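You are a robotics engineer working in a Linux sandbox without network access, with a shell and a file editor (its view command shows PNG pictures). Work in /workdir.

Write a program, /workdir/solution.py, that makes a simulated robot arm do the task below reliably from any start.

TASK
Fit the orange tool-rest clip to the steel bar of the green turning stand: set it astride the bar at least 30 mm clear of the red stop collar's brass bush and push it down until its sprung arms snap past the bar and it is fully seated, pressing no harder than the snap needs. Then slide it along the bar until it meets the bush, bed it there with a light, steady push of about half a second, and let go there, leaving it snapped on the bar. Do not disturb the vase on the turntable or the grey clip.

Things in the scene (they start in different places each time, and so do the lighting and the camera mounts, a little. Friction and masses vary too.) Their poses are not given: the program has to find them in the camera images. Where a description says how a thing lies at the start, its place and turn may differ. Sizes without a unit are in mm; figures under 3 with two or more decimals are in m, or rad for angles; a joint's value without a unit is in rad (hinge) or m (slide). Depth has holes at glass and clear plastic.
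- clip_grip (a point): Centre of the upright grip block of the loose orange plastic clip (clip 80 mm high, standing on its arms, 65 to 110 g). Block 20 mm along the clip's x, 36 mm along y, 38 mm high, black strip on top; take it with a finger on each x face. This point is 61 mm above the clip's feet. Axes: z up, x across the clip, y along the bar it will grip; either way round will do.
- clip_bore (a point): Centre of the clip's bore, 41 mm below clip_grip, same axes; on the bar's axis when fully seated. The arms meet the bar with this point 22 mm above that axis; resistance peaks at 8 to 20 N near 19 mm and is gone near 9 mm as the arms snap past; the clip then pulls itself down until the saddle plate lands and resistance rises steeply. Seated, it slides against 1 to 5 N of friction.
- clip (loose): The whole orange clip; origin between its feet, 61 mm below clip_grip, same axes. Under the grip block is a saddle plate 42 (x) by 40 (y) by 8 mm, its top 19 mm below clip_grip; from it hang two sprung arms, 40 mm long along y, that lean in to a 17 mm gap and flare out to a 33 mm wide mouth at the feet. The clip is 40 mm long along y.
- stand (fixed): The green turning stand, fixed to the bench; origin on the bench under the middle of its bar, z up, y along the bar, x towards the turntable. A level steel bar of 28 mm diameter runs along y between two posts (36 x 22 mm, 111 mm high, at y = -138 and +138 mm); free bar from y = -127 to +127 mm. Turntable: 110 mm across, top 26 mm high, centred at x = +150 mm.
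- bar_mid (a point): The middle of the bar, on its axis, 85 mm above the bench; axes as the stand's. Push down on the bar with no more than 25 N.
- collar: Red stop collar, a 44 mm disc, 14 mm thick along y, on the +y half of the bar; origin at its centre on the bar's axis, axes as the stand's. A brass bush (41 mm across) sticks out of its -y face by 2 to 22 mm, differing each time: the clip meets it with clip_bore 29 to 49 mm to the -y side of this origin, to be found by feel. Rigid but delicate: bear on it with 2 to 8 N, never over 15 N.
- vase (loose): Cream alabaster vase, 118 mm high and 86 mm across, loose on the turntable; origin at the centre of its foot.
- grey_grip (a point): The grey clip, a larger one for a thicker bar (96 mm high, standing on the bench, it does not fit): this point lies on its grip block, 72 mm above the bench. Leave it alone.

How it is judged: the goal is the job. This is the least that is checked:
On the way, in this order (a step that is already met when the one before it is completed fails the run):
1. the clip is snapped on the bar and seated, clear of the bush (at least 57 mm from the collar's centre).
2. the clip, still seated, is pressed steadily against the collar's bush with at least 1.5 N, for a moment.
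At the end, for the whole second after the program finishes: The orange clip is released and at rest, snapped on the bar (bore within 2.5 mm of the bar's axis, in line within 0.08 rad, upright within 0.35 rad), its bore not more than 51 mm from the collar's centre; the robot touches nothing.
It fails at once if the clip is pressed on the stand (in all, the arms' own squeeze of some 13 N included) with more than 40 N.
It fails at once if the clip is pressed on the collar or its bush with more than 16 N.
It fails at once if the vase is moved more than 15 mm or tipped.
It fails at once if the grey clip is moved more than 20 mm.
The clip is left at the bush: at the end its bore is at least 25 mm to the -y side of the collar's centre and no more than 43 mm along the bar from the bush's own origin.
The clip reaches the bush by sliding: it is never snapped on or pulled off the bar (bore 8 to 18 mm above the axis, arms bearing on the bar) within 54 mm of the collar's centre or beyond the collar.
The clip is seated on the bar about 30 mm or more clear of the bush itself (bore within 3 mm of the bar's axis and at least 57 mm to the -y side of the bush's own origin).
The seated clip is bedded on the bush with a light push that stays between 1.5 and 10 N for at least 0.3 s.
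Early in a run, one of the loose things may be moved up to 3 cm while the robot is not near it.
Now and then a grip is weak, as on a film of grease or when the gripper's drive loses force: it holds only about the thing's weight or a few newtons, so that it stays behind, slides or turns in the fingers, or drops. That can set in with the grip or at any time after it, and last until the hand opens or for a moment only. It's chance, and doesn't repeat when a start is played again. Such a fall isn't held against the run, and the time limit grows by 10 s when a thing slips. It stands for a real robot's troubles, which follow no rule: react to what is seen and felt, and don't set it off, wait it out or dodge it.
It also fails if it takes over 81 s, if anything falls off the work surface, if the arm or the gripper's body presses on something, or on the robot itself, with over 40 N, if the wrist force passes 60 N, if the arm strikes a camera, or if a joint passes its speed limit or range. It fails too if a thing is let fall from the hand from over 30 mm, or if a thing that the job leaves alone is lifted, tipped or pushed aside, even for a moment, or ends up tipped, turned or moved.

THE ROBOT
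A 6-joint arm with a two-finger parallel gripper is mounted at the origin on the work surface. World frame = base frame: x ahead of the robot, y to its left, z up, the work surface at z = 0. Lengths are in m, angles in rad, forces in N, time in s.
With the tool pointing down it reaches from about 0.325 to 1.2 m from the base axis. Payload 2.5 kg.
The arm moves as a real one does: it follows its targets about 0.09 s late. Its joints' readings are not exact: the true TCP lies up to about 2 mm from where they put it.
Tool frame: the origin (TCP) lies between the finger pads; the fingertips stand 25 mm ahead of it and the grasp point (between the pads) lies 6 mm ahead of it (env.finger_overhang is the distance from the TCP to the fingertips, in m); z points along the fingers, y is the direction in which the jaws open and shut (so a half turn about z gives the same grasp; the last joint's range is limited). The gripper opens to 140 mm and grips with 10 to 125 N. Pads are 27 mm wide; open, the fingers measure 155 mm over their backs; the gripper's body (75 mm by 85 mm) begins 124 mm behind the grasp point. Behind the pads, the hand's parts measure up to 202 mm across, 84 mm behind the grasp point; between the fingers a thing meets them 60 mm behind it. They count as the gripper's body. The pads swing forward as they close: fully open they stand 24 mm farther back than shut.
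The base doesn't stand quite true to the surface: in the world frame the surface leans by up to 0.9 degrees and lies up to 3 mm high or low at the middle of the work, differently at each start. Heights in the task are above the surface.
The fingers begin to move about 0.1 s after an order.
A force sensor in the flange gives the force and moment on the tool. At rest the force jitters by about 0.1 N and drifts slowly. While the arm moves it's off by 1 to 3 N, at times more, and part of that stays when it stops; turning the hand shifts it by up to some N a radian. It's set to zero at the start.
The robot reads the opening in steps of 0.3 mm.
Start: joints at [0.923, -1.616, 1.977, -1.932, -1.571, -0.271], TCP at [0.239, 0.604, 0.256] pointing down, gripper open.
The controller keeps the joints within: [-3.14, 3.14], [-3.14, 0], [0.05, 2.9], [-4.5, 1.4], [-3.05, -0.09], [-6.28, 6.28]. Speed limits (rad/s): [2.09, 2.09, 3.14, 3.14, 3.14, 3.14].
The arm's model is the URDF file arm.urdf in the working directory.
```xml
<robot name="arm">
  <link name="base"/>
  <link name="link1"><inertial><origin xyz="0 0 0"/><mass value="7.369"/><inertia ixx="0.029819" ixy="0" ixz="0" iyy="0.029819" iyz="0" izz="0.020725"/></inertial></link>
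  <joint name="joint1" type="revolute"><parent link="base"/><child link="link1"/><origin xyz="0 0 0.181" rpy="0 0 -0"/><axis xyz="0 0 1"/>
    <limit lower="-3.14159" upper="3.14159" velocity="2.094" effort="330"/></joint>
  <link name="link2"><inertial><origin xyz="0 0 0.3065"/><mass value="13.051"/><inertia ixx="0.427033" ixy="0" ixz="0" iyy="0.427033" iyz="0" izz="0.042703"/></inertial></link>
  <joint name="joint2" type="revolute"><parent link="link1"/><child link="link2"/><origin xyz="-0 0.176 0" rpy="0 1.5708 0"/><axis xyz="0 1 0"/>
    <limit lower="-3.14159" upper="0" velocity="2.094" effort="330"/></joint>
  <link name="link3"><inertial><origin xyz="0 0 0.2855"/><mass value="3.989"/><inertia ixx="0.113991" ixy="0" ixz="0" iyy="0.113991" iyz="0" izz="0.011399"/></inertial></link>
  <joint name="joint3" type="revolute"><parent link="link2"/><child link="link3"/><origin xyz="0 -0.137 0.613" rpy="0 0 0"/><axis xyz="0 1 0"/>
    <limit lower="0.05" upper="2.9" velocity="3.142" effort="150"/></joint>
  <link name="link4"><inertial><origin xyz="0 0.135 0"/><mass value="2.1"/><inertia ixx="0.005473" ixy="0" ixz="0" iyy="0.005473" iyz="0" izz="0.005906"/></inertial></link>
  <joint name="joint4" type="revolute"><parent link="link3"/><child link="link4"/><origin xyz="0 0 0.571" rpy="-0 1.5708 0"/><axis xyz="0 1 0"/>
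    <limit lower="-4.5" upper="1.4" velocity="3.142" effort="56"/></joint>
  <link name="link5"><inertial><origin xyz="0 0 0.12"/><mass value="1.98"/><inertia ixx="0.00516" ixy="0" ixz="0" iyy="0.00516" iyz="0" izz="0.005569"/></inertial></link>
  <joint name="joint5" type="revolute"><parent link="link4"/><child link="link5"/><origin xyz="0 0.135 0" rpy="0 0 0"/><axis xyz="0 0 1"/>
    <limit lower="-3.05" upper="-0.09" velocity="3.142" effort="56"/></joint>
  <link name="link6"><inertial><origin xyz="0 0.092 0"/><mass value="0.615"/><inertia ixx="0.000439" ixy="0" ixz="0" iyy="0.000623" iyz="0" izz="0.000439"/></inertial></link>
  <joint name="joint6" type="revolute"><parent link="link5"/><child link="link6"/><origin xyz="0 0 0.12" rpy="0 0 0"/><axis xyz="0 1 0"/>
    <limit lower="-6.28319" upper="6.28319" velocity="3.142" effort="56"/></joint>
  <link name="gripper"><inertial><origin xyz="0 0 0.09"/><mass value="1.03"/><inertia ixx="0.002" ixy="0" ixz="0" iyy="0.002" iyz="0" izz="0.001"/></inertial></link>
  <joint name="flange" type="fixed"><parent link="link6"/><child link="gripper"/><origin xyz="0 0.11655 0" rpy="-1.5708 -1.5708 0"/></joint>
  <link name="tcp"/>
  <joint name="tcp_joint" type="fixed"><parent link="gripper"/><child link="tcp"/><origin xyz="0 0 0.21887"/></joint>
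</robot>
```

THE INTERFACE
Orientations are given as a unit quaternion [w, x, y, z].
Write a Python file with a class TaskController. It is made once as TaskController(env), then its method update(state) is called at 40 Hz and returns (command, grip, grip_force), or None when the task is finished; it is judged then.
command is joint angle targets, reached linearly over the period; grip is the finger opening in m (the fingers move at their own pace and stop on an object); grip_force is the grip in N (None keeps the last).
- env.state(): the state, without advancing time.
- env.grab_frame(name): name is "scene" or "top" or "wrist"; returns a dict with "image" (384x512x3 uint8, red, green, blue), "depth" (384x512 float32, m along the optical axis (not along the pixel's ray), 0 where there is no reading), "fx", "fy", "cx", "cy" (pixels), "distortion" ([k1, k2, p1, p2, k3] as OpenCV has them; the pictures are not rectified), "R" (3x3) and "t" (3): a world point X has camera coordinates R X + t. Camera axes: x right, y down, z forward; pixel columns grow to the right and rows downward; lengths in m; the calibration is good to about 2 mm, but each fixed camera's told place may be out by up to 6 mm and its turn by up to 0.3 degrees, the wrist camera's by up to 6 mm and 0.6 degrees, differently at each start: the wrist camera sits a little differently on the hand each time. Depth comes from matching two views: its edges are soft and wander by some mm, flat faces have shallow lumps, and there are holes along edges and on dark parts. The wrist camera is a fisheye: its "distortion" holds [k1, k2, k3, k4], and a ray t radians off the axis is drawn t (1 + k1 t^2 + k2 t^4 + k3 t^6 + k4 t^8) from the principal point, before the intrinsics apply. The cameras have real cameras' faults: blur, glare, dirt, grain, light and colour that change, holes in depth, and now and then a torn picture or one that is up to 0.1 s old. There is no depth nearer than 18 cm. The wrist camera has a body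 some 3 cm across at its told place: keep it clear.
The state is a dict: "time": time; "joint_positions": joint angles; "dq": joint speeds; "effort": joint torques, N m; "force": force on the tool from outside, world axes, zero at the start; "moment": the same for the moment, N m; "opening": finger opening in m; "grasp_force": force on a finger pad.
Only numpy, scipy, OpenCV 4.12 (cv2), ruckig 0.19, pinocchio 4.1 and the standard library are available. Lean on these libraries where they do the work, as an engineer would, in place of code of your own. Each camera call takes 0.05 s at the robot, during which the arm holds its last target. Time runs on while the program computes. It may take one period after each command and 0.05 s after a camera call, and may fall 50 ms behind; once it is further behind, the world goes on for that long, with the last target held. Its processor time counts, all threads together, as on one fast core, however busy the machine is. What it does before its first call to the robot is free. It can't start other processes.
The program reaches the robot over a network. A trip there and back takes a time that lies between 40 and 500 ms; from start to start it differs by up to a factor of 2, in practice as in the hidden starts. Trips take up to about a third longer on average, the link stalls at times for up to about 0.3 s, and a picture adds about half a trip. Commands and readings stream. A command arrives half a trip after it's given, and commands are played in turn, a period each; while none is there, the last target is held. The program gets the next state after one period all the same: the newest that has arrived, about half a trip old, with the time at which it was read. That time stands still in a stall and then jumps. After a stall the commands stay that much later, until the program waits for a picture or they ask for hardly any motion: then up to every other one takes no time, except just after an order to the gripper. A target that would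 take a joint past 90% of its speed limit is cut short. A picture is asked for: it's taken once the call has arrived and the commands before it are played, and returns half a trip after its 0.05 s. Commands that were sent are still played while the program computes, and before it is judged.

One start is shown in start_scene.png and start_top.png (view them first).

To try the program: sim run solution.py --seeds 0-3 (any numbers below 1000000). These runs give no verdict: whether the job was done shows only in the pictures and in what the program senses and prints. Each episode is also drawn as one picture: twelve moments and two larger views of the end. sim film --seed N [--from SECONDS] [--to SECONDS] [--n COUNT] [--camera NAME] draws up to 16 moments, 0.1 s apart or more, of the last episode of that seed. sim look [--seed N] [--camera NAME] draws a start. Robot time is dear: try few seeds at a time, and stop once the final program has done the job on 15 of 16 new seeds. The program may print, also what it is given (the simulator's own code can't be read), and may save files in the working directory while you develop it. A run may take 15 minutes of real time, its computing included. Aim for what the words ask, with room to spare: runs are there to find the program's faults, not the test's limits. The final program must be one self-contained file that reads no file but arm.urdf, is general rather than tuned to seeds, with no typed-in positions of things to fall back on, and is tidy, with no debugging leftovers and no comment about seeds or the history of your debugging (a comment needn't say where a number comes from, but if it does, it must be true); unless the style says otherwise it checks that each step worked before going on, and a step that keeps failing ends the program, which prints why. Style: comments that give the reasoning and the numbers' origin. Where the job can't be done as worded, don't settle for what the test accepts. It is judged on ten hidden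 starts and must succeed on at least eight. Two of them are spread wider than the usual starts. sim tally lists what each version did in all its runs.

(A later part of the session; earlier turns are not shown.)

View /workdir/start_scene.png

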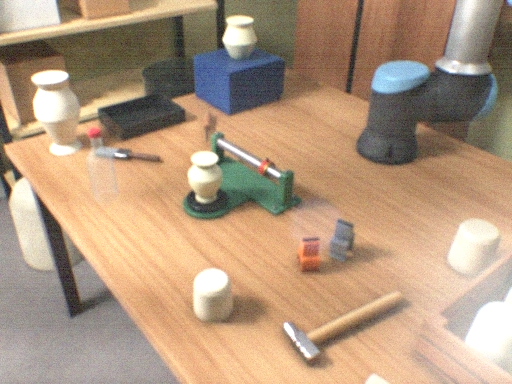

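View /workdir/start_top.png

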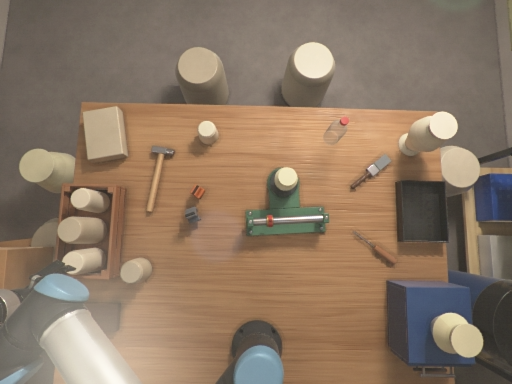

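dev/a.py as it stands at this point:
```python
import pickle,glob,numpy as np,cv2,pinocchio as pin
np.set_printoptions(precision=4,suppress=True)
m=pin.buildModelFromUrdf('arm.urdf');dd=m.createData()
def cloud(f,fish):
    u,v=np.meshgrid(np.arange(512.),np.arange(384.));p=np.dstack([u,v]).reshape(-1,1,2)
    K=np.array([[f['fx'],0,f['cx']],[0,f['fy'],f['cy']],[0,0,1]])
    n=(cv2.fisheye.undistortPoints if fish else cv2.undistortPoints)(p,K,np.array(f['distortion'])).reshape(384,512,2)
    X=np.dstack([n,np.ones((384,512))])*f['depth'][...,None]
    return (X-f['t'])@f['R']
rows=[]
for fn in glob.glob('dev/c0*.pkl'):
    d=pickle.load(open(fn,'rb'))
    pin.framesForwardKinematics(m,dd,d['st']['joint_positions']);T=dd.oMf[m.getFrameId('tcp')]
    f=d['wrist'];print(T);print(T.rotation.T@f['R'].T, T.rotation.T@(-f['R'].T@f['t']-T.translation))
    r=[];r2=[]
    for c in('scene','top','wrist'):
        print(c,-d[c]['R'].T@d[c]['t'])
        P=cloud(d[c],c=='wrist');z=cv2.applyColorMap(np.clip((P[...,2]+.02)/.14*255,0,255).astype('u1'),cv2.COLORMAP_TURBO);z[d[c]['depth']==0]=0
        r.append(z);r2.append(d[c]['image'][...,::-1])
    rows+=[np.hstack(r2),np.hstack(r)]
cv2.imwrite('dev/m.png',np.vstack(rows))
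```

```bash
cd /workdir; cat > solution.py <<'E'
"""Snap the orange clip on the turning stand's bar and bed it against the bush.

1. The fixed cameras find the stand and the clip to about a centimetre.
2. The wrist camera measures the bar from two sides, which also shows how the
   camera really sits on the hand.
3. The clip is found by fitting its shape to the wrist depth, and picked up.
4. It is pushed on, slid and bedded by feel; vision only says where to slow down.

After every step the clip's place in the hand is measured again. A clip that has
slipped is gripped anew; one that has dropped is looked for and stood up again.

Units are m, rad, N and s. The steps are generators that yield once per period.
"""
import itertools
from collections import deque

import cv2
import numpy as np
import pinocchio as pin
import ruckig
from scipy.optimize import least_squares

DT = 0.025
X, Y, Z = np.eye(3)

# Sizes from the task. Heights on the clip are above its feet.
BAR_HEIGHT, BAR_RADIUS = 0.085, 0.014
TURNTABLE_X = 0.150
BORE, GRIP_POINT = 0.020 * Z, 0.061 * Z
CLIP_HALF_LENGTH = 0.020
SNAP_GAP = 0.038        # clip to bush when snapping on: the 30 mm asked for, and 8 to spare
# The fingertips (25 mm past the TCP) stop 6 mm above the saddle plate (42 mm), which is as
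# much as the camera's height may be out. If the grip slips they land there and push it.
GRASP_HEIGHT = 0.073

GRIP_FORCE = 70.0       # holds the 20 N snap, and the tipping moment of sliding, by friction
WIDE_OPEN = 0.140       # takes the fingers out of the wrist camera's view
AJAR = 0.032            # 6 mm each side of the block; the grey clip may stand very close

STIFFNESS = 12e3        # N/m of arm, hand and clip against bar or bush (measured: 11 to 13 N/mm)
SNAP_LIMIT = 23.0       # above the stiffest snap (20 N), below what the bar may take (25 N)
SLIDE_LIMIT = 9.0       # sliding friction is 5 N at most
KNOCK_LIMIT = 20.0      # in free moves; turning the hand alone shifts the reading by up to 10 N

# The controller's joint ranges, which the URDF repeats, are kept with this margin.
JOINT_MARGIN = 0.1


class Failure(Exception):
    """The job cannot go on; the text says why."""


class Dropped(Exception):
    """The clip is no longer between the fingers."""


# ---------------------------------------------------------------- geometry

def unit(v):
    return v / np.linalg.norm(v)


def shift(v):
    return pin.SE3(np.eye(3), np.asarray(v, float))


def turn(rotvec):
    return pin.SE3(pin.exp3(np.asarray(rotvec, float)), np.zeros(3))


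def frame(origin, z, y):
    """Pose with the given z axis and its y axis as near to y as can be."""
    z = unit(z)
    x = unit(np.cross(y, z))
    return pin.SE3(np.column_stack([x, np.cross(z, x), z]), np.array(origin, float))


def local(pose, points):
    return (points - pose.translation) @ pose.rotation


def mean_pose(poses):
    offsets = [pin.log6(poses[0].actInv(p)).vector for p in poses]
    return poses[0] * pin.exp6(np.mean(offsets, axis=0))


def box_distance(points, centre, half):
    """Signed distance to a box along the axes; centre and half sizes in mm."""
    d = np.abs(points - 1e-3 * np.array(centre)) - 1e-3 * np.array(half)
    return np.linalg.norm(np.maximum(d, 0), axis=-1) + np.minimum(d.max(axis=-1), 0)


def clip_distance(points):
    """Signed distance to the clip's surface, for points in its frame.

    Block and saddle are as in the task. The strip (a rod standing 5 mm proud) and the
    arms (two 4 mm leaves each) are estimated from wrist pictures.
    """
    section = np.stack([np.abs(points[..., 0]), points[..., 2]], axis=-1)
    along = np.abs(points[..., 1])
    parts = [box_distance(points, (0, 0, 61), (10, 18, 19)),
             box_distance(points, (0, 0, 38), (21, 20, 4)),
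             np.maximum(np.linalg.norm(section - (0, 0.0805), axis=-1) - 0.0045, along - 0.018)]
    neck = np.array([0.0105, 0.008])
    for end in ((0.0185, 0.034), (0.018, 0.0015)):
        leaf = end - neck
        share = np.clip((section - neck) @ leaf / (leaf @ leaf), 0, 1)
        across = np.linalg.norm(section - neck - share[..., None] * leaf, axis=-1)
        parts.append(np.maximum(across - 0.002, along - CLIP_HALF_LENGTH))
    return np.min(parts, axis=0)


def hand_clearance(tool, points):
    """Distance from the points to boxes round the hand, opened up to 50 mm."""
    boxes = (((0, 0, 5), (14, 34, 20)),         # fingertips
             ((0, 0, -33), (18, 55, 18)),       # fingers
             ((0, 0, -84), (22, 75, 34)),       # linkage
             ((0, 0, -230), (45, 60, 112)),     # body and flange
             ((70, -19, -200), (20, 20, 20)))   # camera, at its told place
    p = local(tool, points)
    return min(box_distance(p, *box).min() for box in boxes)


# The tool pointing down in the frame of the clip or the bar: jaws along x, camera towards +y.
POINT_DOWN = frame(np.zeros(3), -Z, X)
GRASP = shift(GRASP_HEIGHT * Z) * POINT_DOWN


class Arm:
    def __init__(self):
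        self.model = pin.buildModelFromUrdf("arm.urdf")
        self.data = self.model.createData()
        self.tcp = self.model.getFrameId("tcp")

    def pose(self, q):
        pin.framesForwardKinematics(self.model, self.data, np.asarray(q))
        return self.data.oMf[self.tcp].copy()

    def solve(self, pose, q):
        """Joint angles near q that give the pose (Newton's method), or None."""
        for _ in range(20):
            error = pin.log6(self.pose(q).actInv(pose)).vector
            if np.abs(error).max() < 1e-7:
                room = np.minimum(q - self.model.lowerPositionLimit,
                                  self.model.upperPositionLimit - q)
                return q if room.min() > JOINT_MARGIN else None
            jacobian = pin.computeFrameJacobian(self.model, self.data, q, self.tcp)
            q = q + np.linalg.lstsq(jacobian, error, rcond=1e-3)[0]
        return None

    @staticmethod
    def between(a, b, s):
        """The pose a share s of the way from a to b, the TCP on a straight line."""
        return pin.SE3(a.rotation @ pin.exp3(s * pin.log3(a.rotation.T @ b.rotation)),
                       a.translation + s * (b.translation - a.translation))

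    def trace(self, q, goals):
        """Joint angles at even steps on the way through the goals, or None if out of reach."""
        path = [q]
        for goal in goals:
            start = self.pose(path[-1])
            for s in np.linspace(0, 1, 13)[1:]:
                path.append(self.solve(self.between(start, goal, s), path[-1]))
                if path[-1] is None:
                    return None
        return np.array(path)

    def line(self, q, goal, speed):
        """Poses, one per period, of a jerk-limited straight move."""
        path = self.trace(q, [goal])
        if path is None:
            raise Failure("a pose is out of the arm's reach")
        start = self.pose(q)
        # Time for the whole way at the TCP's speed, or with a joint at 65% of its limit.
        rates = np.abs(np.diff(path, axis=0)) * (len(path) - 1) / self.model.velocityLimit
        time = max(np.linalg.norm(goal.translation - start.translation) / speed,
                   rates.max() / 0.65, DT)
        limits = ruckig.InputParameter(1)
        limits.current_position, limits.target_position = [0.0], [1.0]
        limits.max_velocity = [1 / time]
        limits.max_acceleration = [2.5 / time]      # full speed in about 0.4 s
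        limits.max_jerk = [15 / time]
        profile = ruckig.Trajectory(1)
        ruckig.Ruckig(1).calculate(limits, profile)
        times = np.linspace(0, profile.duration, int(profile.duration / DT) + 2)[1:]
        return [self.between(start, goal, profile.at_time(t)[0][0]) for t in times]


# ---------------------------------------------------------------- vision

def pixel_rays(shot, fisheye):
    rows, columns = shot["depth"].shape
    pixels = np.dstack(np.meshgrid(np.arange(columns), np.arange(rows))).astype(float)
    matrix = np.array([[shot["fx"], 0, shot["cx"]], [0, shot["fy"], shot["cy"]], [0, 0, 1]])
    undistort = cv2.fisheye.undistortPoints if fisheye else cv2.undistortPoints
    rays = undistort(pixels.reshape(-1, 1, 2), matrix, np.array(shot["distortion"], float))
    return np.dstack([rays.reshape(rows, columns, 2), np.ones((rows, columns))])


class View:
    """A picture as world points. Shapes come from depth, which the lighting hardly affects."""

    def __init__(self, shot, rays, correction):
        camera = correction * pin.SE3(np.array(shot["R"]), np.array(shot["t"])).inverse()
        depth = shot["depth"]
        self.points = (rays * depth[..., None]) @ camera.rotation.T + camera.translation
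        self.valid = depth > 0
        # Soft edges leave points in mid-air; they lie where the depth jumps.
        jump = cv2.morphologyEx(cv2.medianBlur(depth, 3), cv2.MORPH_GRADIENT, np.ones((3, 3)))
        self.solid = self.valid & (jump < 0.008)
        self.image = shot["image"]
        self.up = self.height = self.level = None

    def with_bench(self):
        """Fit the bench's plane, in ever narrower bands, and give each point its height."""
        p = self.points[::4, ::4][self.valid[::4, ::4]]
        p = p[np.abs(p[:, 2]) < 0.04]
        if len(p) < 200:
            raise Failure("a camera does not show the bench")
        rows = np.column_stack([p[:, :2], np.ones(len(p))])
        plane = np.median(p[:, 2]) * Z
        for band in (0.015, 0.008, 0.005, 0.003):
            near = np.abs(rows @ plane - p[:, 2]) < band
            plane = np.linalg.lstsq(rows[near], p[near, 2], rcond=None)[0]
        self.up = unit(np.append(-plane[:2], 1))
        self.level = plane[2] * self.up[2]
        self.height = np.where(self.valid, self.points @ self.up - self.level, -1)
        return self

    def at_height(self, point, height):
        return point + self.up * (height + self.level - point @ self.up)

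    def within(self, point, radius):
        return np.hypot(self.points[..., 0] - point[0], self.points[..., 1] - point[1]) < radius

    def orangeness(self, mask):
        """About 0 for grey and cream and 0.15 to 0.45 for the clip, whatever the exposure."""
        red, green, blue = self.image[mask].T.astype(float)
        return np.maximum((2 * red - green - blue) / (2 * red + green + blue + 10), 0)


def standing_things(view):
    """(points, centre, length, width, height) of each thing over 45 mm high."""
    tall = view.height > 0.045
    closed = cv2.morphologyEx(tall.astype(np.uint8), cv2.MORPH_CLOSE, np.ones((3, 3)))
    labels = cv2.connectedComponents(closed)[1][tall]
    points, heights = view.points[tall], view.height[tall]
    for label in np.flatnonzero(np.bincount(labels) >= 15):
        p = points[labels == label]
        centre, size, _ = cv2.minAreaRect(p[:, :2].astype(np.float32))
        yield (p, np.append(centre, 0), max(size), min(size),
               np.percentile(heights[labels == label], 95))


def spot_stand(top):
    """Rough pose of the bar's middle: the one thin thing, 0.3 m long and 0.1 m high."""
    for points, centre, length, width, height in standing_things(top):
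        if 0.26 < length < 0.40 and width < 0.11 and 0.085 < height < 0.125:
            along = np.linalg.svd(points - points.mean(axis=0), full_matrices=False)[2][0]
            both = [frame(top.at_height(centre, BAR_HEIGHT), top.up, y) for y in (along, -along)]
            # The vase tells which way round the stand is.
            return max(both, key=lambda pose: np.sum(
                top.within(pose.act(TURNTABLE_X * X), 0.045) & (top.height > 0.11)))
    return None


def spot_clip(top, scene):
    """Rough place of the most orange small thing. Dirt or glare may hide it from one camera."""
    best, place = 0.12, None
    for _, centre, length, _, height in standing_things(top):
        if length < 0.14 and 0.06 < height < 0.11:      # the two clips may merge into one thing
            masks = [(view, view.within(centre, length / 2 + 0.01) & (view.height > 0.035))
                     for view in (top, scene)]
            colour = np.concatenate([view.orangeness(mask) for view, mask in masks])
            if np.percentile(colour, 85) > best:
                best = np.percentile(colour, 85)
                place = np.average(np.vstack([view.points[mask] for view, mask in masks]),
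                                   axis=0, weights=colour ** 2)
    return place


def measure_bar(view, rough):
    """Pose, in the stand's axes, of the spot where the bar's axis enters the bush; or None."""
    guess = frame(view.at_height(rough.translation, BAR_HEIGHT), view.up, rough.rotation[:, 1])
    p = local(guess, view.points[view.solid])
    p = p[box_distance(p, (0, 0, 21), (35, 115, 14)) < 0]
    bare = p[p[:, 2] < BAR_RADIUS + 0.002][::2]
    if len(bare) < 500:
        return None
    fit = least_squares(
        lambda a: np.hypot(bare[:, 0] - a[0] - a[1] * bare[:, 1], bare[:, 2]) - BAR_RADIUS,
        [np.median(bare[:, 0]), 0], loss="cauchy", f_scale=0.0005)
    offset, slope = fit.x
    # The bush stands 6.5 mm proud of the bar: its face is where the crest passes half that.
    crest = p[(np.abs(p[:, 0] - offset - slope * p[:, 1]) < 0.008) & (p[:, 1] > -0.06)]
    crest = crest[np.argsort(crest[:, 1])]
    raised = np.hypot(crest[:, 0] - offset - slope * crest[:, 1], crest[:, 2]) > 0.0172
    if raised.sum() < 100 or np.median(np.abs(fit.fun)) > 0.001:
        return None
    # The split with the fewest points on its wrong side, which stray points do not move.
    raised = raised[:np.flatnonzero(raised)[80]]
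    y = crest[np.argmin(np.cumsum(raised - 0.5)), 1]
    return guess * frame([offset + slope * y, y, 0], Z, Y + slope * X)


ALL_WAYS = [0, 1, 2, 3, 4, 5]       # shifts along the clip's x, y, z, then turns about them
BETWEEN_PADS = [1, 2, 3]
ON_ITS_FEET = [0, 1, 2, 5]


def fit_clip(points, guess, freedoms):
    """The clip's pose that fits the points best, and which points then lie on it."""
    def pose(values):
        twist = np.zeros(6)
        twist[freedoms] = values
        return guess * shift(GRIP_POINT) * pin.exp6(twist) * shift(-GRIP_POINT)

    sample = points[::len(points) // 600 + 1]
    scales = np.array([1, 1, 1, 40, 40, 40])[freedoms] * 1e-3
    values = np.zeros(len(freedoms))
    for tolerance in (0.003, 0.0007):       # first draw it in, then ignore what does not belong
        values = least_squares(lambda v: clip_distance(local(pose(v), sample)), values,
                               loss="cauchy", f_scale=tolerance, x_scale=scales,
                               ftol=1e-4, gtol=None, max_nfev=25).x
    return pose(values), np.abs(clip_distance(local(pose(values), points))) < 0.0015


def track_clip(view, guess, freedoms=BETWEEN_PADS):
    """Pose of a clip that is near the guess, in the hand or on the bar; or None."""
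    points = view.points[view.solid]
    # A slice down the middle misses the fingers, and stopping at the saddle misses the bush.
    half_width = 7 if freedoms == BETWEEN_PADS else 30
    pose = guess
    for centre, half in (((0, 0, 75), (half_width, 36, 25)), ((0, 0, 68), (half_width, 23, 28))):
        near = points[box_distance(local(pose, points), centre, half) < 0]
        if len(near) < 200:
            return None
        pose, fits = fit_clip(near, pose, freedoms)
    return pose if fits.mean() > 0.6 else None


# How the clip can rest: turn from upright, height of the saddle's centre, freedoms of the fit.
SADDLE = 0.038 * Z
RESTS = ((np.zeros(3), 0.038, ON_ITS_FEET),
         (np.pi / 2 * X, 0.020, ALL_WAYS),              # on an end face
         (np.pi / 2 * Y, 0.021, ALL_WAYS),              # on the saddle's edge and a foot
         ((np.pi / 2 + 0.28) * Y, 0.021, ALL_WAYS))     # on the saddle's edge and the block


def fit_resting_clip(view, points, spot, floors):
    """Try each way of resting, all round and near the spot; refine and keep the best."""
    sample = points[::len(points) // 150 + 1]
    steps = np.arange(-0.018, 0.02, 0.006)
    offsets = np.array(list(itertools.product(steps, steps, floors)))
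    results = []
    for lean, height, freedoms in RESTS:
        base = frame(view.at_height(spot, height), view.up, Y)
        guesses = []
        for yaw in np.arange(0, 2 * np.pi if lean.any() else np.pi, np.pi / 8):
            pose = base * turn(yaw * Z) * turn(lean) * shift(-SADDLE)
            misfit = np.abs(clip_distance(local(pose, sample - offsets[:, None])))
            cost = np.minimum(misfit, 0.005).mean(axis=1)
            guesses.append((cost.min(), shift(offsets[cost.argmin()]) * pose))
        results.append(fit_clip(points, min(guesses, key=lambda g: g[0])[1], freedoms))
        if results[-1][1].mean() > 0.9:
            break
    return max(results, key=lambda result: result[1].sum())


def find_clip(view, stand, place, radius):
    """Pose of the orange clip, standing or lying within the radius of a place; or None."""
    loose = view.solid & (view.height > 0.008) & (view.height < 0.11)
    loose &= view.within(place, radius + 0.06)
    p = local(stand, view.points[loose])
    # The base plate and its arm (12 mm high, with bolt heads) are measured from wrist depth.
    plates = (((0, 0, -85), (55, 175, 19)), ((90, 0, -85), (90, 65, 15)))
    on_stand = np.hypot(p[:, 0] - TURNTABLE_X, p[:, 1]) < 0.062
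    for box in plates + (((0, 0, 10), (26, 160, 26)), ((0, 138, -35), (22, 20, 65))):
        on_stand |= box_distance(np.column_stack([p[:, 0], np.abs(p[:, 1]), p[:, 2]]), *box) < 0
    loose[loose] = ~on_stand
    colour = np.zeros(loose.shape, np.float32)
    raised = loose & (view.height > 0.025) & view.within(place, radius)
    colour[raised] = view.orangeness(raised)
    votes = cv2.GaussianBlur(colour, (0, 0), 10) * raised
    for _ in range(3):      # a wooden handle may look as orange; it fails the fit
        if not votes.any():
            break
        peak = view.points[np.unravel_index(votes.argmax(), votes.shape)]
        patch = view.within(peak, 0.045)
        votes[patch] = 0
        spot = np.average(view.points[patch], axis=0, weights=colour[patch] ** 2 + 1e-12)
        points = view.points[loose & view.within(spot, 0.06)]
        if len(points) < 300:
            continue
        by_plate = min(box_distance(stand.actInv(spot), *box) for box in plates) < 0.05
        pose, fits = fit_resting_clip(view, points, spot, (0, 0.012) if by_plate else (0,))
        inside = box_distance(local(pose, points), (0, 0, 50), (25, 24, 54)) < 0
        if fits.sum() > 300 and fits[inside].mean() > 0.7:
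            return pose
    return None


# ---------------------------------------------------------------- the job

class TaskController:
    def __init__(self, env):
        cv2.setNumThreads(1)
        self.env = env
        self.arm = Arm()
        self.rays = {}
        self.state = env.state()
        self.q = np.array(self.state["joint_positions"])
        self.target = self.arm.pose(self.q)
        self.opening = WIDE_OPEN
        self.stale = 0                      # periods since the last new reading
        self.forces = deque(maxlen=3)
        self.force_zero = np.zeros(3)
        self.sent = deque(maxlen=60)
        self.lags = deque(maxlen=200)
        self.mount = pin.SE3.Identity()     # the wrist camera's error, in the tool frame
        self.stand = None                   # the bar's middle
        self.bar = None                     # same axes, origin on the bush's face
        self.obstacles = None               # points on everything that stands on the bench
        self.hold = None                    # the clip in the tool frame, while it is held
        self.steps = self.job()

    def update(self, state):
        self.stale = self.stale + 1 if state["time"] == self.state["time"] else 0
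        self.state = state
        self.forces.append(state["force"])
        if self.sent and np.abs(state["dq"]).max() > 0.3:
            misses = np.linalg.norm(np.array(self.sent) - state["joint_positions"], axis=1)
            self.lags.append(DT * (len(self.sent) - misses.argmin()))
        try:
            next(self.steps)
        except StopIteration:
            return None
        except Failure as failure:
            self.say(f"stopping: {failure}")
            return None
        self.sent.append(self.q)
        return self.q, self.opening, GRIP_FORCE

    def job(self):
        place = self.survey()
        yield from self.calibrate()
        clip = yield from self.look_for_clip(place, 0.06)       # it may have been moved 3 cm
        for _ in range(4):
            try:
                yield from self.bring_to_bar(clip)
                yield from self.seat()
                yield from self.slide_and_bed()
                self.say("done: the clip is on the bar, at the bush")
                return
            except Dropped:
                self.say("the clip has left the hand")
                clip = yield from self.look_for_dropped_clip()
        raise Failure("the clip keeps leaving the hand")

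    def say(self, text):
        print(f"{self.state['time']:5.1f} s  {text}")

    # ------------------------------------------------------------ sensing

    def lag(self):
        """Time from giving a command to reading its result, as seen in the fast moves."""
        return float(np.median(self.lags))

    def tool(self):
        return self.arm.pose(self.state["joint_positions"])

    def force(self):
        """Force on the tool since the last tare, in the stand's axes."""
        return (np.mean(self.forces, axis=0) - self.force_zero) @ self.bar.rotation

    def tare(self):
        """Every move shifts the sensor's zero, so it is taken anew, at rest, before contact."""
        yield from self.wait(self.lag())
        readings = []
        for _ in self.wait(0.2):
            readings.append(self.state["force"])
            yield
        self.force_zero = np.mean(readings, axis=0)

    def picture(self, camera):
        shot = self.env.grab_frame(camera)
        self.state = self.env.state()
        if camera not in self.rays:
            self.rays[camera] = pixel_rays(shot, fisheye=camera == "wrist")
        correction = pin.SE3.Identity()
        if camera == "wrist":
            correction = self.tool() * self.mount * self.tool().inverse()
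        return View(shot, self.rays[camera], correction)

    def look(self, measure, tries=3):
        """What measure makes of a wrist picture, or None if it makes nothing of any."""
        yield from self.wait(0.25)      # the arm is 0.09 s late and a picture may be 0.1 s old
        for _ in range(tries):
            result = measure(self.picture("wrist"))
            if result is not None:
                return result
        return None

    def bore(self, tool):
        """The held clip's bore in the bar's frame."""
        return self.bar.actInv((tool * self.hold).act(BORE))

    def gap(self, tool):
        """Distance from the held clip to the bush."""
        return -self.bore(tool)[1] - CLIP_HALF_LENGTH

    def grip_is_weak(self):
        return self.state["grasp_force"] < 0.6 * GRIP_FORCE

    def check_hold(self):
        """Measure the clip in the hand; true if it has not slipped and is firmly gripped."""
        seen = yield from self.look(lambda view: track_clip(view, self.tool() * self.hold))
        if seen is None:
            raise Dropped
        before, self.hold = self.hold, self.tool().actInv(seen)
        slip = np.linalg.norm(self.hold.act(GRIP_POINT) - before.act(GRIP_POINT))
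        twist = np.linalg.norm(pin.log3(before.rotation.T @ self.hold.rotation))
        # A pitch as small as the fit's scatter is not real, and must not be steered out.
        if np.linalg.norm(pin.log3(GRASP.rotation @ self.hold.rotation)) < 0.03:
            self.hold = shift(self.hold.act(GRIP_POINT)) * POINT_DOWN.inverse() * shift(-GRIP_POINT)
        firm = slip < 0.0015 and twist < 0.04 and not self.grip_is_weak()
        if not firm:
            self.say(f"poor grip: clip moved {1e3 * slip:.1f} mm and {twist:.2f} rad, "
                     f"pad force {self.state['grasp_force']:.0f} N")
        return firm

    # ------------------------------------------------------------ moving

    def wait(self, seconds):
        for _ in range(round(seconds / DT)):
            yield

    def command(self, pose):
        if self.hold is not None and self.state["opening"] < 0.012:     # the block is 20 mm thick
            raise Dropped
        q = self.arm.solve(pose, self.q)
        if q is None:
            raise Failure("a pose is out of the arm's reach")
        self.q, self.target = q, pose

    def move(self, goal, speed=0.35):
        """Move in a straight line; on a knock, go back the way it came and give up."""
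        zero = np.array(self.state["force"])
        poses = self.arm.line(self.q, goal, speed)
        for index, pose in enumerate(poses):
            self.command(pose)
            yield
            if np.linalg.norm(np.mean(self.forces, axis=0) - zero) > KNOCK_LIMIT:
                for back in self.arm.line(self.q, poses[max(index - 20, 0)], speed):
                    self.command(back)
                    yield
                raise Failure("the hand ran into something")

    def rise_to(self, height, speed=0.25):
        yield from self.move(shift(max(height - self.target.translation[2], 0) * Z) * self.target,
                             speed)

    def creep(self, velocity):
        """One period at a velocity in the stand's axes; no blind steps while the link stalls."""
        if self.stale < 2:
            self.command(shift(self.bar.rotation @ velocity * DT) * self.target)
        yield

    def give(self):
        """Speed per newton of force error: half of it is made up per lag, without overshoot."""
        return 0.5 / (STIFFNESS * self.lag())

    def close(self, clip):
        """Grip a clip that is at the given pose."""
        self.opening = 0.0
        yield from self.wait(self.lag())
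        for _ in self.wait(0.8):
            if not self.grip_is_weak():
                break
            yield
        self.hold = self.target.actInv(clip)

    def release(self, opening=AJAR):
        self.opening, self.hold = opening, None
        for _ in self.wait(3.0):
            if self.state["opening"] > opening - 0.003:
                return
            yield
        raise Failure("the hand does not open")

    # ------------------------------------------------------------ finding things

    def survey(self):
        """Find the stand roughly, note the obstacles, and return the clip's rough place."""
        for _ in range(5):
            top, scene = (self.picture(camera).with_bench() for camera in ("top", "scene"))
            self.stand, place = spot_stand(top), spot_clip(top, scene)
            if self.stand is not None and place is not None:
                others = (top.height > 0.02) & (top.height < 0.25) & ~top.within(place, 0.04)
                self.obstacles = top.points[others]
                return place
        raise Failure("the fixed cameras do not show both the stand and the orange clip")

    def calibrate(self):
        """Measure the bar twice, turning the hand between. The mount's error turns with the
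        hand and the bar does not, so the correction is the one that makes both agree."""
        over = self.stand * shift(0.095 * Z) * POINT_DOWN       # 35 mm above the vase
        turned = over * turn(2.8 * Z)
        if self.arm.trace(self.q, [turned, over]) is None:
            turned = over * turn(-2.8 * Z)
        sights = []
        for pose in (turned, over):
            yield from self.move(pose, 0.5)
            yield from self.wait(0.3)
            shots = (measure_bar(self.picture("wrist").with_bench(), self.stand) for _ in range(6))
            bars = list(itertools.islice((bar for bar in shots if bar is not None), 3))
            if not bars:
                raise Failure("the wrist camera does not show the bar and the bush")
            sights.append((self.tool(), self.tool().actInv(mean_pose(bars))))

        def mount(values):      # errors along and about the turning axis do not show
            return pin.exp6(np.insert(values, [2, 4], 0))

        def mismatch(values):
            first, second = (tool * mount(values) * seen for tool, seen in sights)
            return pin.log6(first.actInv(second)).vector * [1, 1, 1, 0.1, 0.1, 0.1]

        fit = least_squares(mismatch, np.zeros(4))
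        if np.abs(fit.fun).max() > 0.002 or np.abs(fit.x[:2]).max() > 0.012:
            raise Failure("the two views of the bar disagree")
        self.mount = mount(fit.x)
        self.bar = sights[1][0] * self.mount * sights[1][1]
        self.stand = self.bar * shift(self.bar.actInv(self.stand.translation)[1] * Y)

    def look_for_clip(self, place, radius):
        """Bring the camera over a place, high enough to see the radius, and find the clip."""
        def measure(view):
            clip = find_clip(view.with_bench(), self.stand, place, radius)
            if clip is not None:
                self.update_obstacles(view, clip)
            return clip

        # The camera sits 70 mm along the tool's x and 19 mm against its y.
        over = pin.SE3(self.bar.rotation, np.append(place[:2], 0.14 + radius / 2))
        yield from self.move(over * POINT_DOWN * shift([-0.06, 0.019, 0]))
        clip = yield from self.look(measure, tries=2)
        if radius < 0.1:
            return clip if clip is not None else (yield from self.search_for_clip(place))
        return clip

    def search_for_clip(self, place):
        clip = yield from self.look_for_clip(place, 0.28)
        if clip is None:
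            raise Failure("the orange clip is nowhere to be seen")
        return (yield from self.look_for_clip(clip.act(SADDLE), 0.06))

    def update_obstacles(self, view, clip):
        """Round the clip, the wrist picture is newer and finer than the survey."""
        fresh = view.points[view.solid & (view.height > 0.007) & (view.height < 0.15)
                            & view.within(clip.translation, 0.15)][::3]
        fresh = fresh[clip_distance(local(clip, fresh)) > 0.008]
        far = np.linalg.norm((self.obstacles - clip.translation)[:, :2], axis=1) > 0.08
        self.obstacles = np.vstack([self.obstacles[far], fresh])

    def look_for_dropped_clip(self):
        place = self.tool().translation
        yield from self.release()
        yield from self.rise_to(0.22)
        yield from self.release(WIDE_OPEN)
        across, along, _ = self.bar.actInv(place)
        if abs(across) < 0.02 and along < 0:        # it may be sitting astride the bar
            astride = self.bar * shift([0, along, 0.01] - BORE)
            clip = yield from self.look(lambda view: track_clip(view, astride, ALL_WAYS), tries=2)
            if clip is not None:
                return clip
        return (yield from self.search_for_clip(place))

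    # ------------------------------------------------------------ picking up

    def clear_height(self, start, end):
        """Height that passes 20 mm over all within 50 mm of the way between two places."""
        way, offsets = (end - start)[:2], (self.obstacles - start)[:, :2]
        share = np.clip(offsets @ way / (way @ way + 1e-9), 0, 1)
        near = np.linalg.norm(offsets - share[:, None] * way, axis=1) < 0.05
        return self.obstacles[near, 2].max(initial=0.02) + 0.02

    def take(self, clip):
        """Come down on an upright clip, the way round that needs least turning, and grip it."""
        if clip.rotation[:, 1] @ self.bar.rotation[:, 1] < 0:
            clip = clip * turn(np.pi * Z)
        self.opening = AJAR
        yield from self.move(clip * shift(0.075 * Z) * GRASP)       # fingertips above the posts
        yield from self.move(clip * GRASP, 0.1)
        yield from self.close(clip)

    def bring_to_bar(self, clip):
        """End with the clip held astride the bar, and the force sensor tared."""
        if np.hypot(*self.bar.actInv(clip.act(BORE))[::2]) < 0.03:
            yield from self.take(clip)
            yield from self.regrip()
            return
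        for _ in range(5):
            if clip.rotation[2, 2] < 0.9:
                clip = yield from self.stand_up(clip)
            else:
                yield from self.take(clip)
                grasp = self.target
                yield from self.move(shift(0.008 * Z) * grasp, 0.05)
                if (yield from self.check_hold()):
                    break
                yield from self.move(grasp, 0.03)
                yield from self.release()
            yield from self.rise_to(0.17)
            self.opening = WIDE_OPEN
            clip = yield from self.look_for_clip(clip.translation, 0.06)
        else:
            raise Failure("the clip cannot be picked up firmly")

        # The arms meet the bar with the bore 22 mm above the axis; stop 4 mm short of that.
        astride = self.bar * shift([0, -SNAP_GAP - CLIP_HALF_LENGTH, 0.026] - BORE)
        height = self.clear_height(clip.translation, astride.translation)
        yield from self.rise_to(height + GRASP_HEIGHT)
        above = shift((height - astride.translation[2]) * Z) * astride
        yield from self.move(above * self.hold.inverse())
        yield from self.check_hold()
        yield from self.move(astride * self.hold.inverse(), 0.05)
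        yield from self.tare()

    def best_route(self, routes):
        """Of lists of tool poses, the first within reach with 15 mm of room all along;
        failing that the roomiest, as long as it touches nothing."""
        best, most = None, 0.001
        near = self.obstacles[np.linalg.norm(self.obstacles - self.target.translation, axis=1) < 0.5]
        near = np.unique(np.round(near / 0.004), axis=0) * 0.004
        for route in routes:
            room = min(hand_clearance(pose, near) for pose in route)
            if room > most and self.arm.trace(self.q, route) is not None:
                best, most = route, room
                if room > 0.015:
                    break
        if best is None:
            raise Failure("there is no room for the hand to stand the fallen clip up")
        return best

    def stand_up(self, clip):
        """Take a lying clip by its block with the hand leaning one way, and put it on its
        feet with the hand leaning the other. Returns where it then stands."""
        up = self.bar.rotation[:, 2]
        jaws = min(clip.rotation.T[:2], key=lambda axis: abs(axis @ up))
        head = unit(np.cross(jaws, up))
        head *= np.sign(head @ clip.rotation[:, 2])
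        opening = 0.048 if abs(jaws @ clip.rotation[:, 1]) > 0.5 else AJAR
        bench = self.bar.translation @ up - BAR_HEIGHT
        pointing_down = self.target.rotation

        def approach(pose):
            back = pose * shift(-0.05 * Z)
            return [shift((0.23 - back.translation[2]) * Z) * back, back, pose]

        def grasps():
            for lean, side in itertools.product((0.8, 0.6, 1.0, 0.45), (1, -1)):
                fingers = -np.cos(lean) * unit(up - jaws * (up @ jaws)) - np.sin(lean) * head
                across = side * jaws * np.sign(jaws @ pointing_down[:, 1])
                # Fingertips 7 mm past the block's centre, and their corners off the bench.
                pose = frame(clip.act(GRIP_POINT), fingers, across) * shift(-0.018 * Z)
                corner = pose.act(0.025 * Z) @ up - 0.0135 * np.sin(lean) - bench
                yield approach(shift(max(0.006 - corner, 0) * up) * pose)

        def set_downs():
            steps = np.arange(-0.2, 0.21, 0.04)
            spots = [clip.translation + (x, y, 0) for x in steps for y in steps]
            spots.sort(key=lambda spot: np.linalg.norm(spot - clip.translation))
            upright = pin.Quaternion.FromTwoVectors(clip.rotation[:, 2], up).matrix() @ clip.rotation
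            for spot in spots:
                nearest = np.linalg.norm((self.obstacles - spot)[:, :2], axis=1).min()
                if nearest > 0.07 and np.hypot(*spot[:2]) > 0.4:
                    for yaw in (0, 0.8, -0.8, 1.6, -1.6):
                        standing = pin.SE3(pin.exp3(yaw * up) @ upright,
                                           spot + (bench + 0.007 - spot @ up) * up)
                        yield approach(standing * self.hold.inverse())

        self.say("standing the fallen clip up")
        yield from self.rise_to(0.23)
        high, back, grasp = self.best_route(grasps())
        self.opening = opening
        yield from self.move(high)
        yield from self.move(back)
        yield from self.move(grasp, 0.08)
        yield from self.close(clip)
        yield from self.move(shift(0.01 * Z) * back, 0.15)
        yield from self.move(high)
        high, back, hover = self.best_route(set_downs())
        yield from self.move(high)
        yield from self.move(hover, 0.25)
        yield from self.tare()
        while self.force()[2] < 2.0:
            if (hover.translation - self.target.translation) @ up > 0.016:
                break
            yield from self.creep(-0.001 / self.lag() * Z)      # overshoots by 1 mm: 12 N
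        standing = self.target * self.hold
        yield from self.move(shift(0.0008 * up) * self.target, 0.02)
        yield from self.release(opening + 0.008)
        yield from self.move(back, 0.15)
        yield from self.move(high)
        yield from self.move(pin.SE3(pointing_down, high.translation))
        return standing

    # ------------------------------------------------------------ on the bar

    def regrip(self):
        """Let go of the clip on the bar and take it again squarely; that ends a weak grip."""
        self.say("gripping the clip anew")
        guess = self.tool() * self.hold
        yield from self.release()
        clip = yield from self.look(lambda view: track_clip(view, guess))
        if clip is None:
            raise Dropped
        _, along, height = self.bar.actInv(clip.act(GRIP_POINT))
        square = self.bar * shift([0, along, height] - GRIP_POINT)
        yield from self.move(square * GRASP, 0.05)
        yield from self.tare()
        yield from self.close(square)
        yield from self.check_hold()

    def press(self):
        """Push the clip down; true if the saddle plate is felt to land."""
        # After landing the arm goes on for one lag: 0.45 mm makes that about 5 N.
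        slow = 0.00045 / self.lag()
        least, peak = np.inf, 0.0
        while (height := self.bore(self.target)[2]) > -0.002:
            across, _, push = self.force()
            peak = max(peak, push)
            if push > SNAP_LIMIT:
                yield from self.move(shift(0.004 * Z) * self.target, 0.05)
                self.say(f"backed off from {push:.0f} N")
                return False
            if height < 0.006:      # past the snap, so that a rise can only be the landing
                least = min(least, push)
                if push > max(least + 2.5, 0.5):
                    self.say(f"the clip has landed; greatest push {peak:.1f} N")
                    return True
            speed = np.clip((height - 0.001) / 0.4, slow, 0.005)
            yield from self.creep(self.give() * across * X - speed * Z)
        return False

    def is_seated(self, clip):
        across, _, height = self.bar.actInv(clip.act(BORE))
        pitch = np.linalg.norm(np.cross(clip.rotation[:, 1], self.bar.rotation[:, 1]))
        return np.hypot(across, height) < 0.002 and pitch < 0.05

    def seat(self):
        """End with the clip felt and seen to be seated, and firmly held."""
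        for _ in range(6):
            landed = yield from self.press()
            firm = yield from self.check_hold()
            seated = self.is_seated(self.tool() * self.hold)
            if landed and firm and seated:
                return
            # Above 9 mm the arms would throw the clip off, so it is not let go until well below.
            if self.bore(self.tool())[2] < 0.004 and (landed or not firm):
                yield from self.regrip()
        raise Failure("the clip does not seat on the bar")

    def follow_bar(self, speed, start):
        """One period along the bar, giving way sideways and bearing down with 1 N.

        It gives no more than 0.7 mm from the start: a clip that tips in a weak grip pushes
        the fingers up, and following that would lever it off the bar.
        """
        velocity = self.give() * (self.force() - 1.0 * Z)
        strayed = (self.target.translation - start.translation) @ self.bar.rotation
        velocity[(np.abs(strayed) > 0.0007) & (strayed * velocity > 0)] = 0
        velocity[1] = speed
        yield from self.creep(velocity)

    def slide_to(self, gap):
        """Slide to a distance from the bush, in legs too short to slip off the block unseen."""
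        for _ in range(8):
            way = self.gap(self.target) - gap
            if abs(way) < 0.0015:
                return
            start, leg = self.target, min(abs(way), 0.017)
            while abs(self.gap(self.target) - self.gap(start)) < leg and not self.grip_is_weak():
                if abs(self.force()[1]) > SLIDE_LIMIT:
                    break
                yield from self.follow_bar(0.010 * np.sign(way), start)
            stuck = abs(self.force()[1]) > SLIDE_LIMIT
            if stuck or not (yield from self.check_hold()):
                yield from self.regrip()
                yield from self.seat()
        raise Failure("the clip does not slide along the bar")

    def bed(self):
        """Feel for the bush and bear on it for half a second; true if that was felt."""
        start, drags = self.target, []
        # Run up to 1.5 mm short of the bush, measuring the friction once the clip is moving.
        while self.gap(self.target) > 0.0015:
            if self.gap(start) - self.gap(self.tool()) > 0.0005:
                drags.append(-self.force()[1])
                if len(drags) > 10 and drags[-1] > np.median(drags) + 1.5:
                    break
            yield from self.follow_bar(0.0006 / self.lag(), start)
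        friction = np.median(drags) if drags else -self.force()[1]
        # At rest the bush takes the push beyond friction, and some of the friction's share if
        # that relaxes. This keeps both cases within 2 to 8 N.
        wanted = np.clip(5.0 - friction / 2, 3.0, 4.0)
        since = self.state["time"]
        for _ in self.wait(14.0):
            push = -self.force()[1] - friction
            if not 2.0 < push < 8.0:
                since = self.state["time"]
            elif self.state["time"] - since > 0.5:
                self.say(f"bedded with {push:.1f} N over {friction:.1f} N of friction")
                return True
            if self.gap(self.tool()) < -0.0025 or self.grip_is_weak():
                break
            yield from self.follow_bar(self.give() * (wanted - push), start)
        self.say("the bush was not felt")
        return False

    def slide_and_bed(self):
        for _ in range(4):
            yield from self.slide_to(0.006)
            if (yield from self.bed()):
                guess = self.tool() * self.hold
                yield from self.release()
                clip = yield from self.look(lambda view: track_clip(view, guess))
                if clip is None:
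                    raise Dropped
                gap = -self.bar.actInv(clip.act(BORE))[1] - CLIP_HALF_LENGTH
                if self.is_seated(clip) and gap < 0.0025:
                    yield from self.move(self.target * shift(-0.06 * Z), 0.1)
                    return
                self.say("the clip was not left seated at the bush")
                self.hold = self.tool().actInv(clip)
            yield from self.regrip()
            yield from self.seat()
        raise Failure("the clip cannot be bedded on the bush")
E
cat > dev/wrap.py <<'E'

# ---- development logging
import pickle, sys
_Base=TaskController
class TaskController(_Base):
    def __init__(s,env):
        s.tr=[];s.shots=[];s.fn=None
        class Env:
            def state(_): return env.state()
            def grab_frame(_,c):
                f=env.grab_frame(c)
                if s.fn is None: s.fn='dev/r_%d.pkl'%(abs(hash(float(f['t'][0])))%100000)
                s.shots.append((c,f,env.state(),s.ph));return f
        s.ph=''
        super().__init__(Env())
    def check_hold(s):
        b=s.hold
        r=yield from super().check_hold()
        s.say(f"   [hold d={np.round(1e3*(s.hold.act(GRIP_POINT)-b.act(GRIP_POINT)),1)} pitch={(s.tool().actInv(_last[0])).rotation[2,1]:.3f} bore={np.round(1e3*s.bore(s.tool()),1)}]")
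        return r
    def bed(s):
        r=yield from super().bed()
        s.say(f"   [gap {1e3*s.gap(s.tool()):.2f} lag {s.lag():.3f} F {np.round(s.force(),1)}]");return r
    def update(s,st):
        try: r=super().update(st)
        except Exception:
            import traceback;traceback.print_exc(file=sys.stdout);r=None
        g=s.steps;n=[]
        while g is not None and hasattr(g,'gi_code'): n.append(g.gi_code.co_name);g=g.gi_yieldfrom
        n=[a for a in n if a not in('wait','creep','follow_bar','move','look','rise_to')]
        s.ph=n[-1];s.tr.append((s.ph,st,s.q,s.force_zero))
        if r is None:
            if _last[0] is not None and s.bar is not None: print('   [last seen bore',np.round(1e3*s.bar.actInv(_last[0].act(BORE)),1),np.round(pin.log3(s.bar.rotation.T@_last[0].rotation),3),']',s.fn)
            else: print(s.fn)
            pickle.dump(dict(tr=s.tr,shots=s.shots,**{k:getattr(s,k).homogeneous for k in('bar','stand','mount') if getattr(s,k) is not None}),open(s.fn,'wb'))
        return r
_last=[None];_tc=track_clip
def track_clip(*a):
    r=_tc(*a)
    if r is not None: _last[0]=r
    else: print('   [track failed]')
    return r
E
cat > dev/e.py <<'E'
import sys;sys.path.insert(0,'.')
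from solution import *
import pickle,glob,time
np.set_printoptions(precision=2,suppress=True,linewidth=200)
arm=Arm();I=pin.SE3.Identity()
def V(f,c=I): return View(f,pixel_rays(f,len(f['distortion'])==4),c)
for fn in sorted(glob.glob('dev/c1_*')):
    L={t:f for t,f,s,q in pickle.load(open(fn,'rb'))}
    top,sc=V(L['top']).with_bench(),V(L['scene']).with_bench();st=spot_stand(top);pl=spot_clip(top,sc);print(fn,st.translation,pl)
    for k in('sA','sA2','sB'):
        b=measure_bar(V(L[k]).with_bench(),st);print(k,pin.log6(st.actInv(b)).vector*1e3)
    for k in('cA','cA2','cB','f20'):
        v=V(L[k]).with_bench();t=time.time();c=find_clip(v,st,pl,.06);print(k,c and (c.translation*1e3,np.degrees(pin.log3(c.rotation))),round(time.time()-t,2))
for fn in sorted(glob.glob('dev/c2_*')):
    log,tr,S,E=pickle.load(open(fn,'rb'));S=pin.SE3(S);E=pin.SE3(E);print(fn,[round(s['grasp_force']) for _,s,_ in tr[::40]])
    for k,f,s,q in log:
        if k in('open','closed','lift','hover','seat','bed','rel'):
            T=arm.pose(s['joint_positions']);v=V(f,T*E*T.inverse());t=time.time();c=track_clip(v,T*GRASP.inverse())
            print(k,c and (T.actInv(c.act(GRIP_POINT))*1e3,round(T.actInv(c).rotation[2,1],3),S.actInv(c.act(BORE))*1e3),round(time.time()-t,2))
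E
python3 dev/e.py
```

```text
dev/c1_31665.pkl [ 0.46 -0.16  0.09] [0.57 0.29 0.06]
sA [-3.97 65.75 -1.3  -5.95  3.41  2.21]
sA2 [-4.09 65.76 -1.32 -5.81  3.38  1.28]
sB [ 4.13 71.96 -1.27 -6.35 -6.46  2.34]
cA (array([564.18, 255.62,   0.45]), array([  1.1 ,  -0.05, 148.41])) 0.08
cA2 (array([564.22, 255.29,   0.47]), array([  1.1 ,  -0.04, 148.3 ])) 0.08
cB (array([574.2 , 259.4 ,   0.54]), array([  0.35,  -0.  , 148.42])) 0.07
f20 (array([564.06, 254.59,   0.43]), array([  1.09,  -0.03, 147.53])) 0.08
dev/c1_37056.pkl [ 0.43 -0.23  0.08] [0.49 0.18 0.05]
sA [ 7.99 35.83 -0.91 -2.48 -9.91 -2.38]
sA2 [ 8.03 35.88 -0.92 -2.58 -9.88 -3.36]
sB [ 1.54 45.6  -0.75  1.05  7.24 -6.64]
cA None 0.48
cA2 None 0.32
cB (array([473.37, 206.78,  -5.52]), array([ -0.1 ,   0.18, 100.96])) 0.27
f20 None 0.36
dev/c1_40256.pkl [ 0.6  -0.06  0.08] [0.47 0.13 0.05]
sA [-9.61 40.48  7.81 -9.85  3.71 -4.68]
sA2 [-9.57 40.53  7.81 -9.97  3.62 -5.34]
sB [-1.52 45.53  7.96 -5.21 -0.75 -7.22]
cA (array([488.75, 103.73,   2.28]), array([ 0.08,  0.91, 65.63])) 0.28
cA2 (array([488.57, 103.22,   2.31]), array([ 0.09,  0.9 , 66.21])) 0.3
cB (array([496.72, 109.94,   2.28]), array([ 0.3 ,  0.58, 64.88])) 0.29
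f20 (array([488.19, 101.5 ,   2.47]), array([ 0.04,  0.9 , 61.04])) 0.31
dev/c1_46768.pkl [ 0.49 -0.16  0.09] [0.65 0.18 0.07]
sA [-3.15 56.32 -0.62 -5.15  7.42 10.72]
sA2 [-3.49 55.5  -0.63 -5.02  7.4  11.07]
sB [-5.43 61.92 -0.62 -1.94 -9.16 12.46]
cA (array([646.29, 148.63,   6.73]), array([  0.72,  -0.5 , 167.81])) 0.06
cA2 (array([646.41, 148.76,   6.68]), array([  0.71,  -0.51, 167.19])) 0.07
cB (array([647.32, 155.29,   6.68]), array([ -0.71,  -0.37, 168.38])) 0.06
f20 (array([646.12, 148.87,   6.91]), array([  0.71,  -0.5 , 165.87])) 0.07
dev/c1_89280.pkl [ 0.45 -0.03  0.08] [0.44 0.23 0.06]
sA [-4.27 59.67  8.01  4.98  0.08 -8.03]
sA2 [ -4.01  59.71   8.01   5.22   0.05 -10.  ]
sB [-10.34  57.29   7.53  -7.97   3.74  -7.58]
cA (array([455.96, 233.5 ,   3.01]), array([  0.57,   0.34, 137.18])) 0.07
cA2 (array([457.66, 235.51,   2.97]), array([  0.57,   0.34, 136.67])) 0.06
cB (array([449.68, 228.23,   2.96]), array([  0.26,   1.28, 136.02])) 0.06
f20 (array([454.86, 232.55,   3.32]), array([  0.56,   0.33, 135.66])) 0.05
dev/c2_21024.pkl [0, 0, 0, 0, 0, 0, 0, 0, 0, 0, 0, 9, 9, 9, 9, 9, 9, 9, 9, 9, 10, 8, 9, 9, 9, 75, 75, 75, 75, 75, 75, 75, 75, 75, 75, 75, 75, 75, 0, 0]
open (array([ 0.18,  0.  , 11.82]), np.float64(0.001), array([ 33.97, 199.77, -64.25])) 0.05
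closed (array([ 0.25,  0.  , 11.88]), np.float64(0.003), array([ 34.02, 199.76, -64.26])) 0.07
lift (array([ 0.07,  0.  , 11.9 ]), np.float64(0.002), array([ 33.77, 199.71,  72.62])) 0.07
hover (array([ 0.21, -0.  , 11.91]), np.float64(0.0), array([ -0.05, -57.76,  27.02])) 0.08
seat (array([ 0.38, -0.  ,  2.57]), np.float64(0.004), array([  0.34, -58.08,  14.83])) 0.05
bed (array([-7.43, -0.  ,  2.87]), np.float64(0.0), array([  0.15, -21.7 ,  14.64])) 0.06
rel (array([-7.67,  0.  ,  2.2 ]), np.float64(-0.002), array([ -0.05, -21.57,  15.05])) 0.06
dev/c2_40256.pkl [0, 0, 0, 0, 0, 0, 0, 0, 0, 0, 0, 69, 69, 69, 68, 68, 68, 68, 70, 69, 69, 68, 68, 68, 69, 69, 69, 69, 69, 69, 69, 69, 69, 69, 69, 69, 68, 68, 0]
open (array([-1.31,  0.  , 11.83]), np.float64(0.001), array([-34.53, 148.25, -64.37])) 0.06
closed (array([-1.36,  0.  , 12.15]), np.float64(0.001), array([-34.24, 148.1 , -64.45])) 0.05
lift (array([-1.35,  0.  , 12.18]), np.float64(0.003), array([-34.48, 148.19,  72.23])) 0.06
hover (array([-1.32, -0.  , 12.17]), np.float64(0.004), array([ -0.05, -59.42,  26.76])) 0.07
seat (array([-1.31,  0.  , 12.11]), np.float64(0.004), array([  0.13, -59.49,   0.19])) 0.06
bed (array([-1.45, -0.  , 12.23]), np.float64(0.004), array([  0.05, -20.17,   0.27])) 0.05
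rel (array([-2.43, -0.  , 11.92]), np.float64(0.0), array([ -0.04, -20.3 ,   0.33])) 0.06
dev/c2_6896.pkl [0, 0, 0, 0, 0, 0, 0, 0, 0, 0, 0, 16, 16, 16, 16, 16, 16, 16, 17, 17, 16, 16, 16, 16, 17, 16, 16, 16, 16, 16, 16, 69, 69, 69, 69, 69, 69, 69, 69, 69, 69, 69, 69, 0, 0]
open (array([ 0.81,  0.  , 11.64]), np.float64(0.01), array([-115.85,  407.83,  -63.32])) 0.05
closed (array([ 0.4 , -0.  , 11.62]), np.float64(0.007), array([-115.48,  407.86,  -63.22])) 0.05
lift (array([ 0.55, -0.  , 11.66]), np.float64(0.005), array([-115.83,  407.78,   73.57])) 0.05
hover (array([ 0.09,  0.  , 12.44]), np.float64(0.037), array([ -0.09, -59.4 ,  26.5 ])) 0.05
seat (array([-1.03, -0.  ,  7.73]), np.float64(0.004), array([ -0.01, -59.2 ,   0.3 ])) 0.05
bed (array([-8.86, -0.  ,  7.92]), np.float64(-0.003), array([  0.24, -23.04,   0.46])) 0.06
rel (array([-9.01, -0.  ,  7.61]), np.float64(0.003), array([ -0.03, -23.13,   0.49])) 0.06
```

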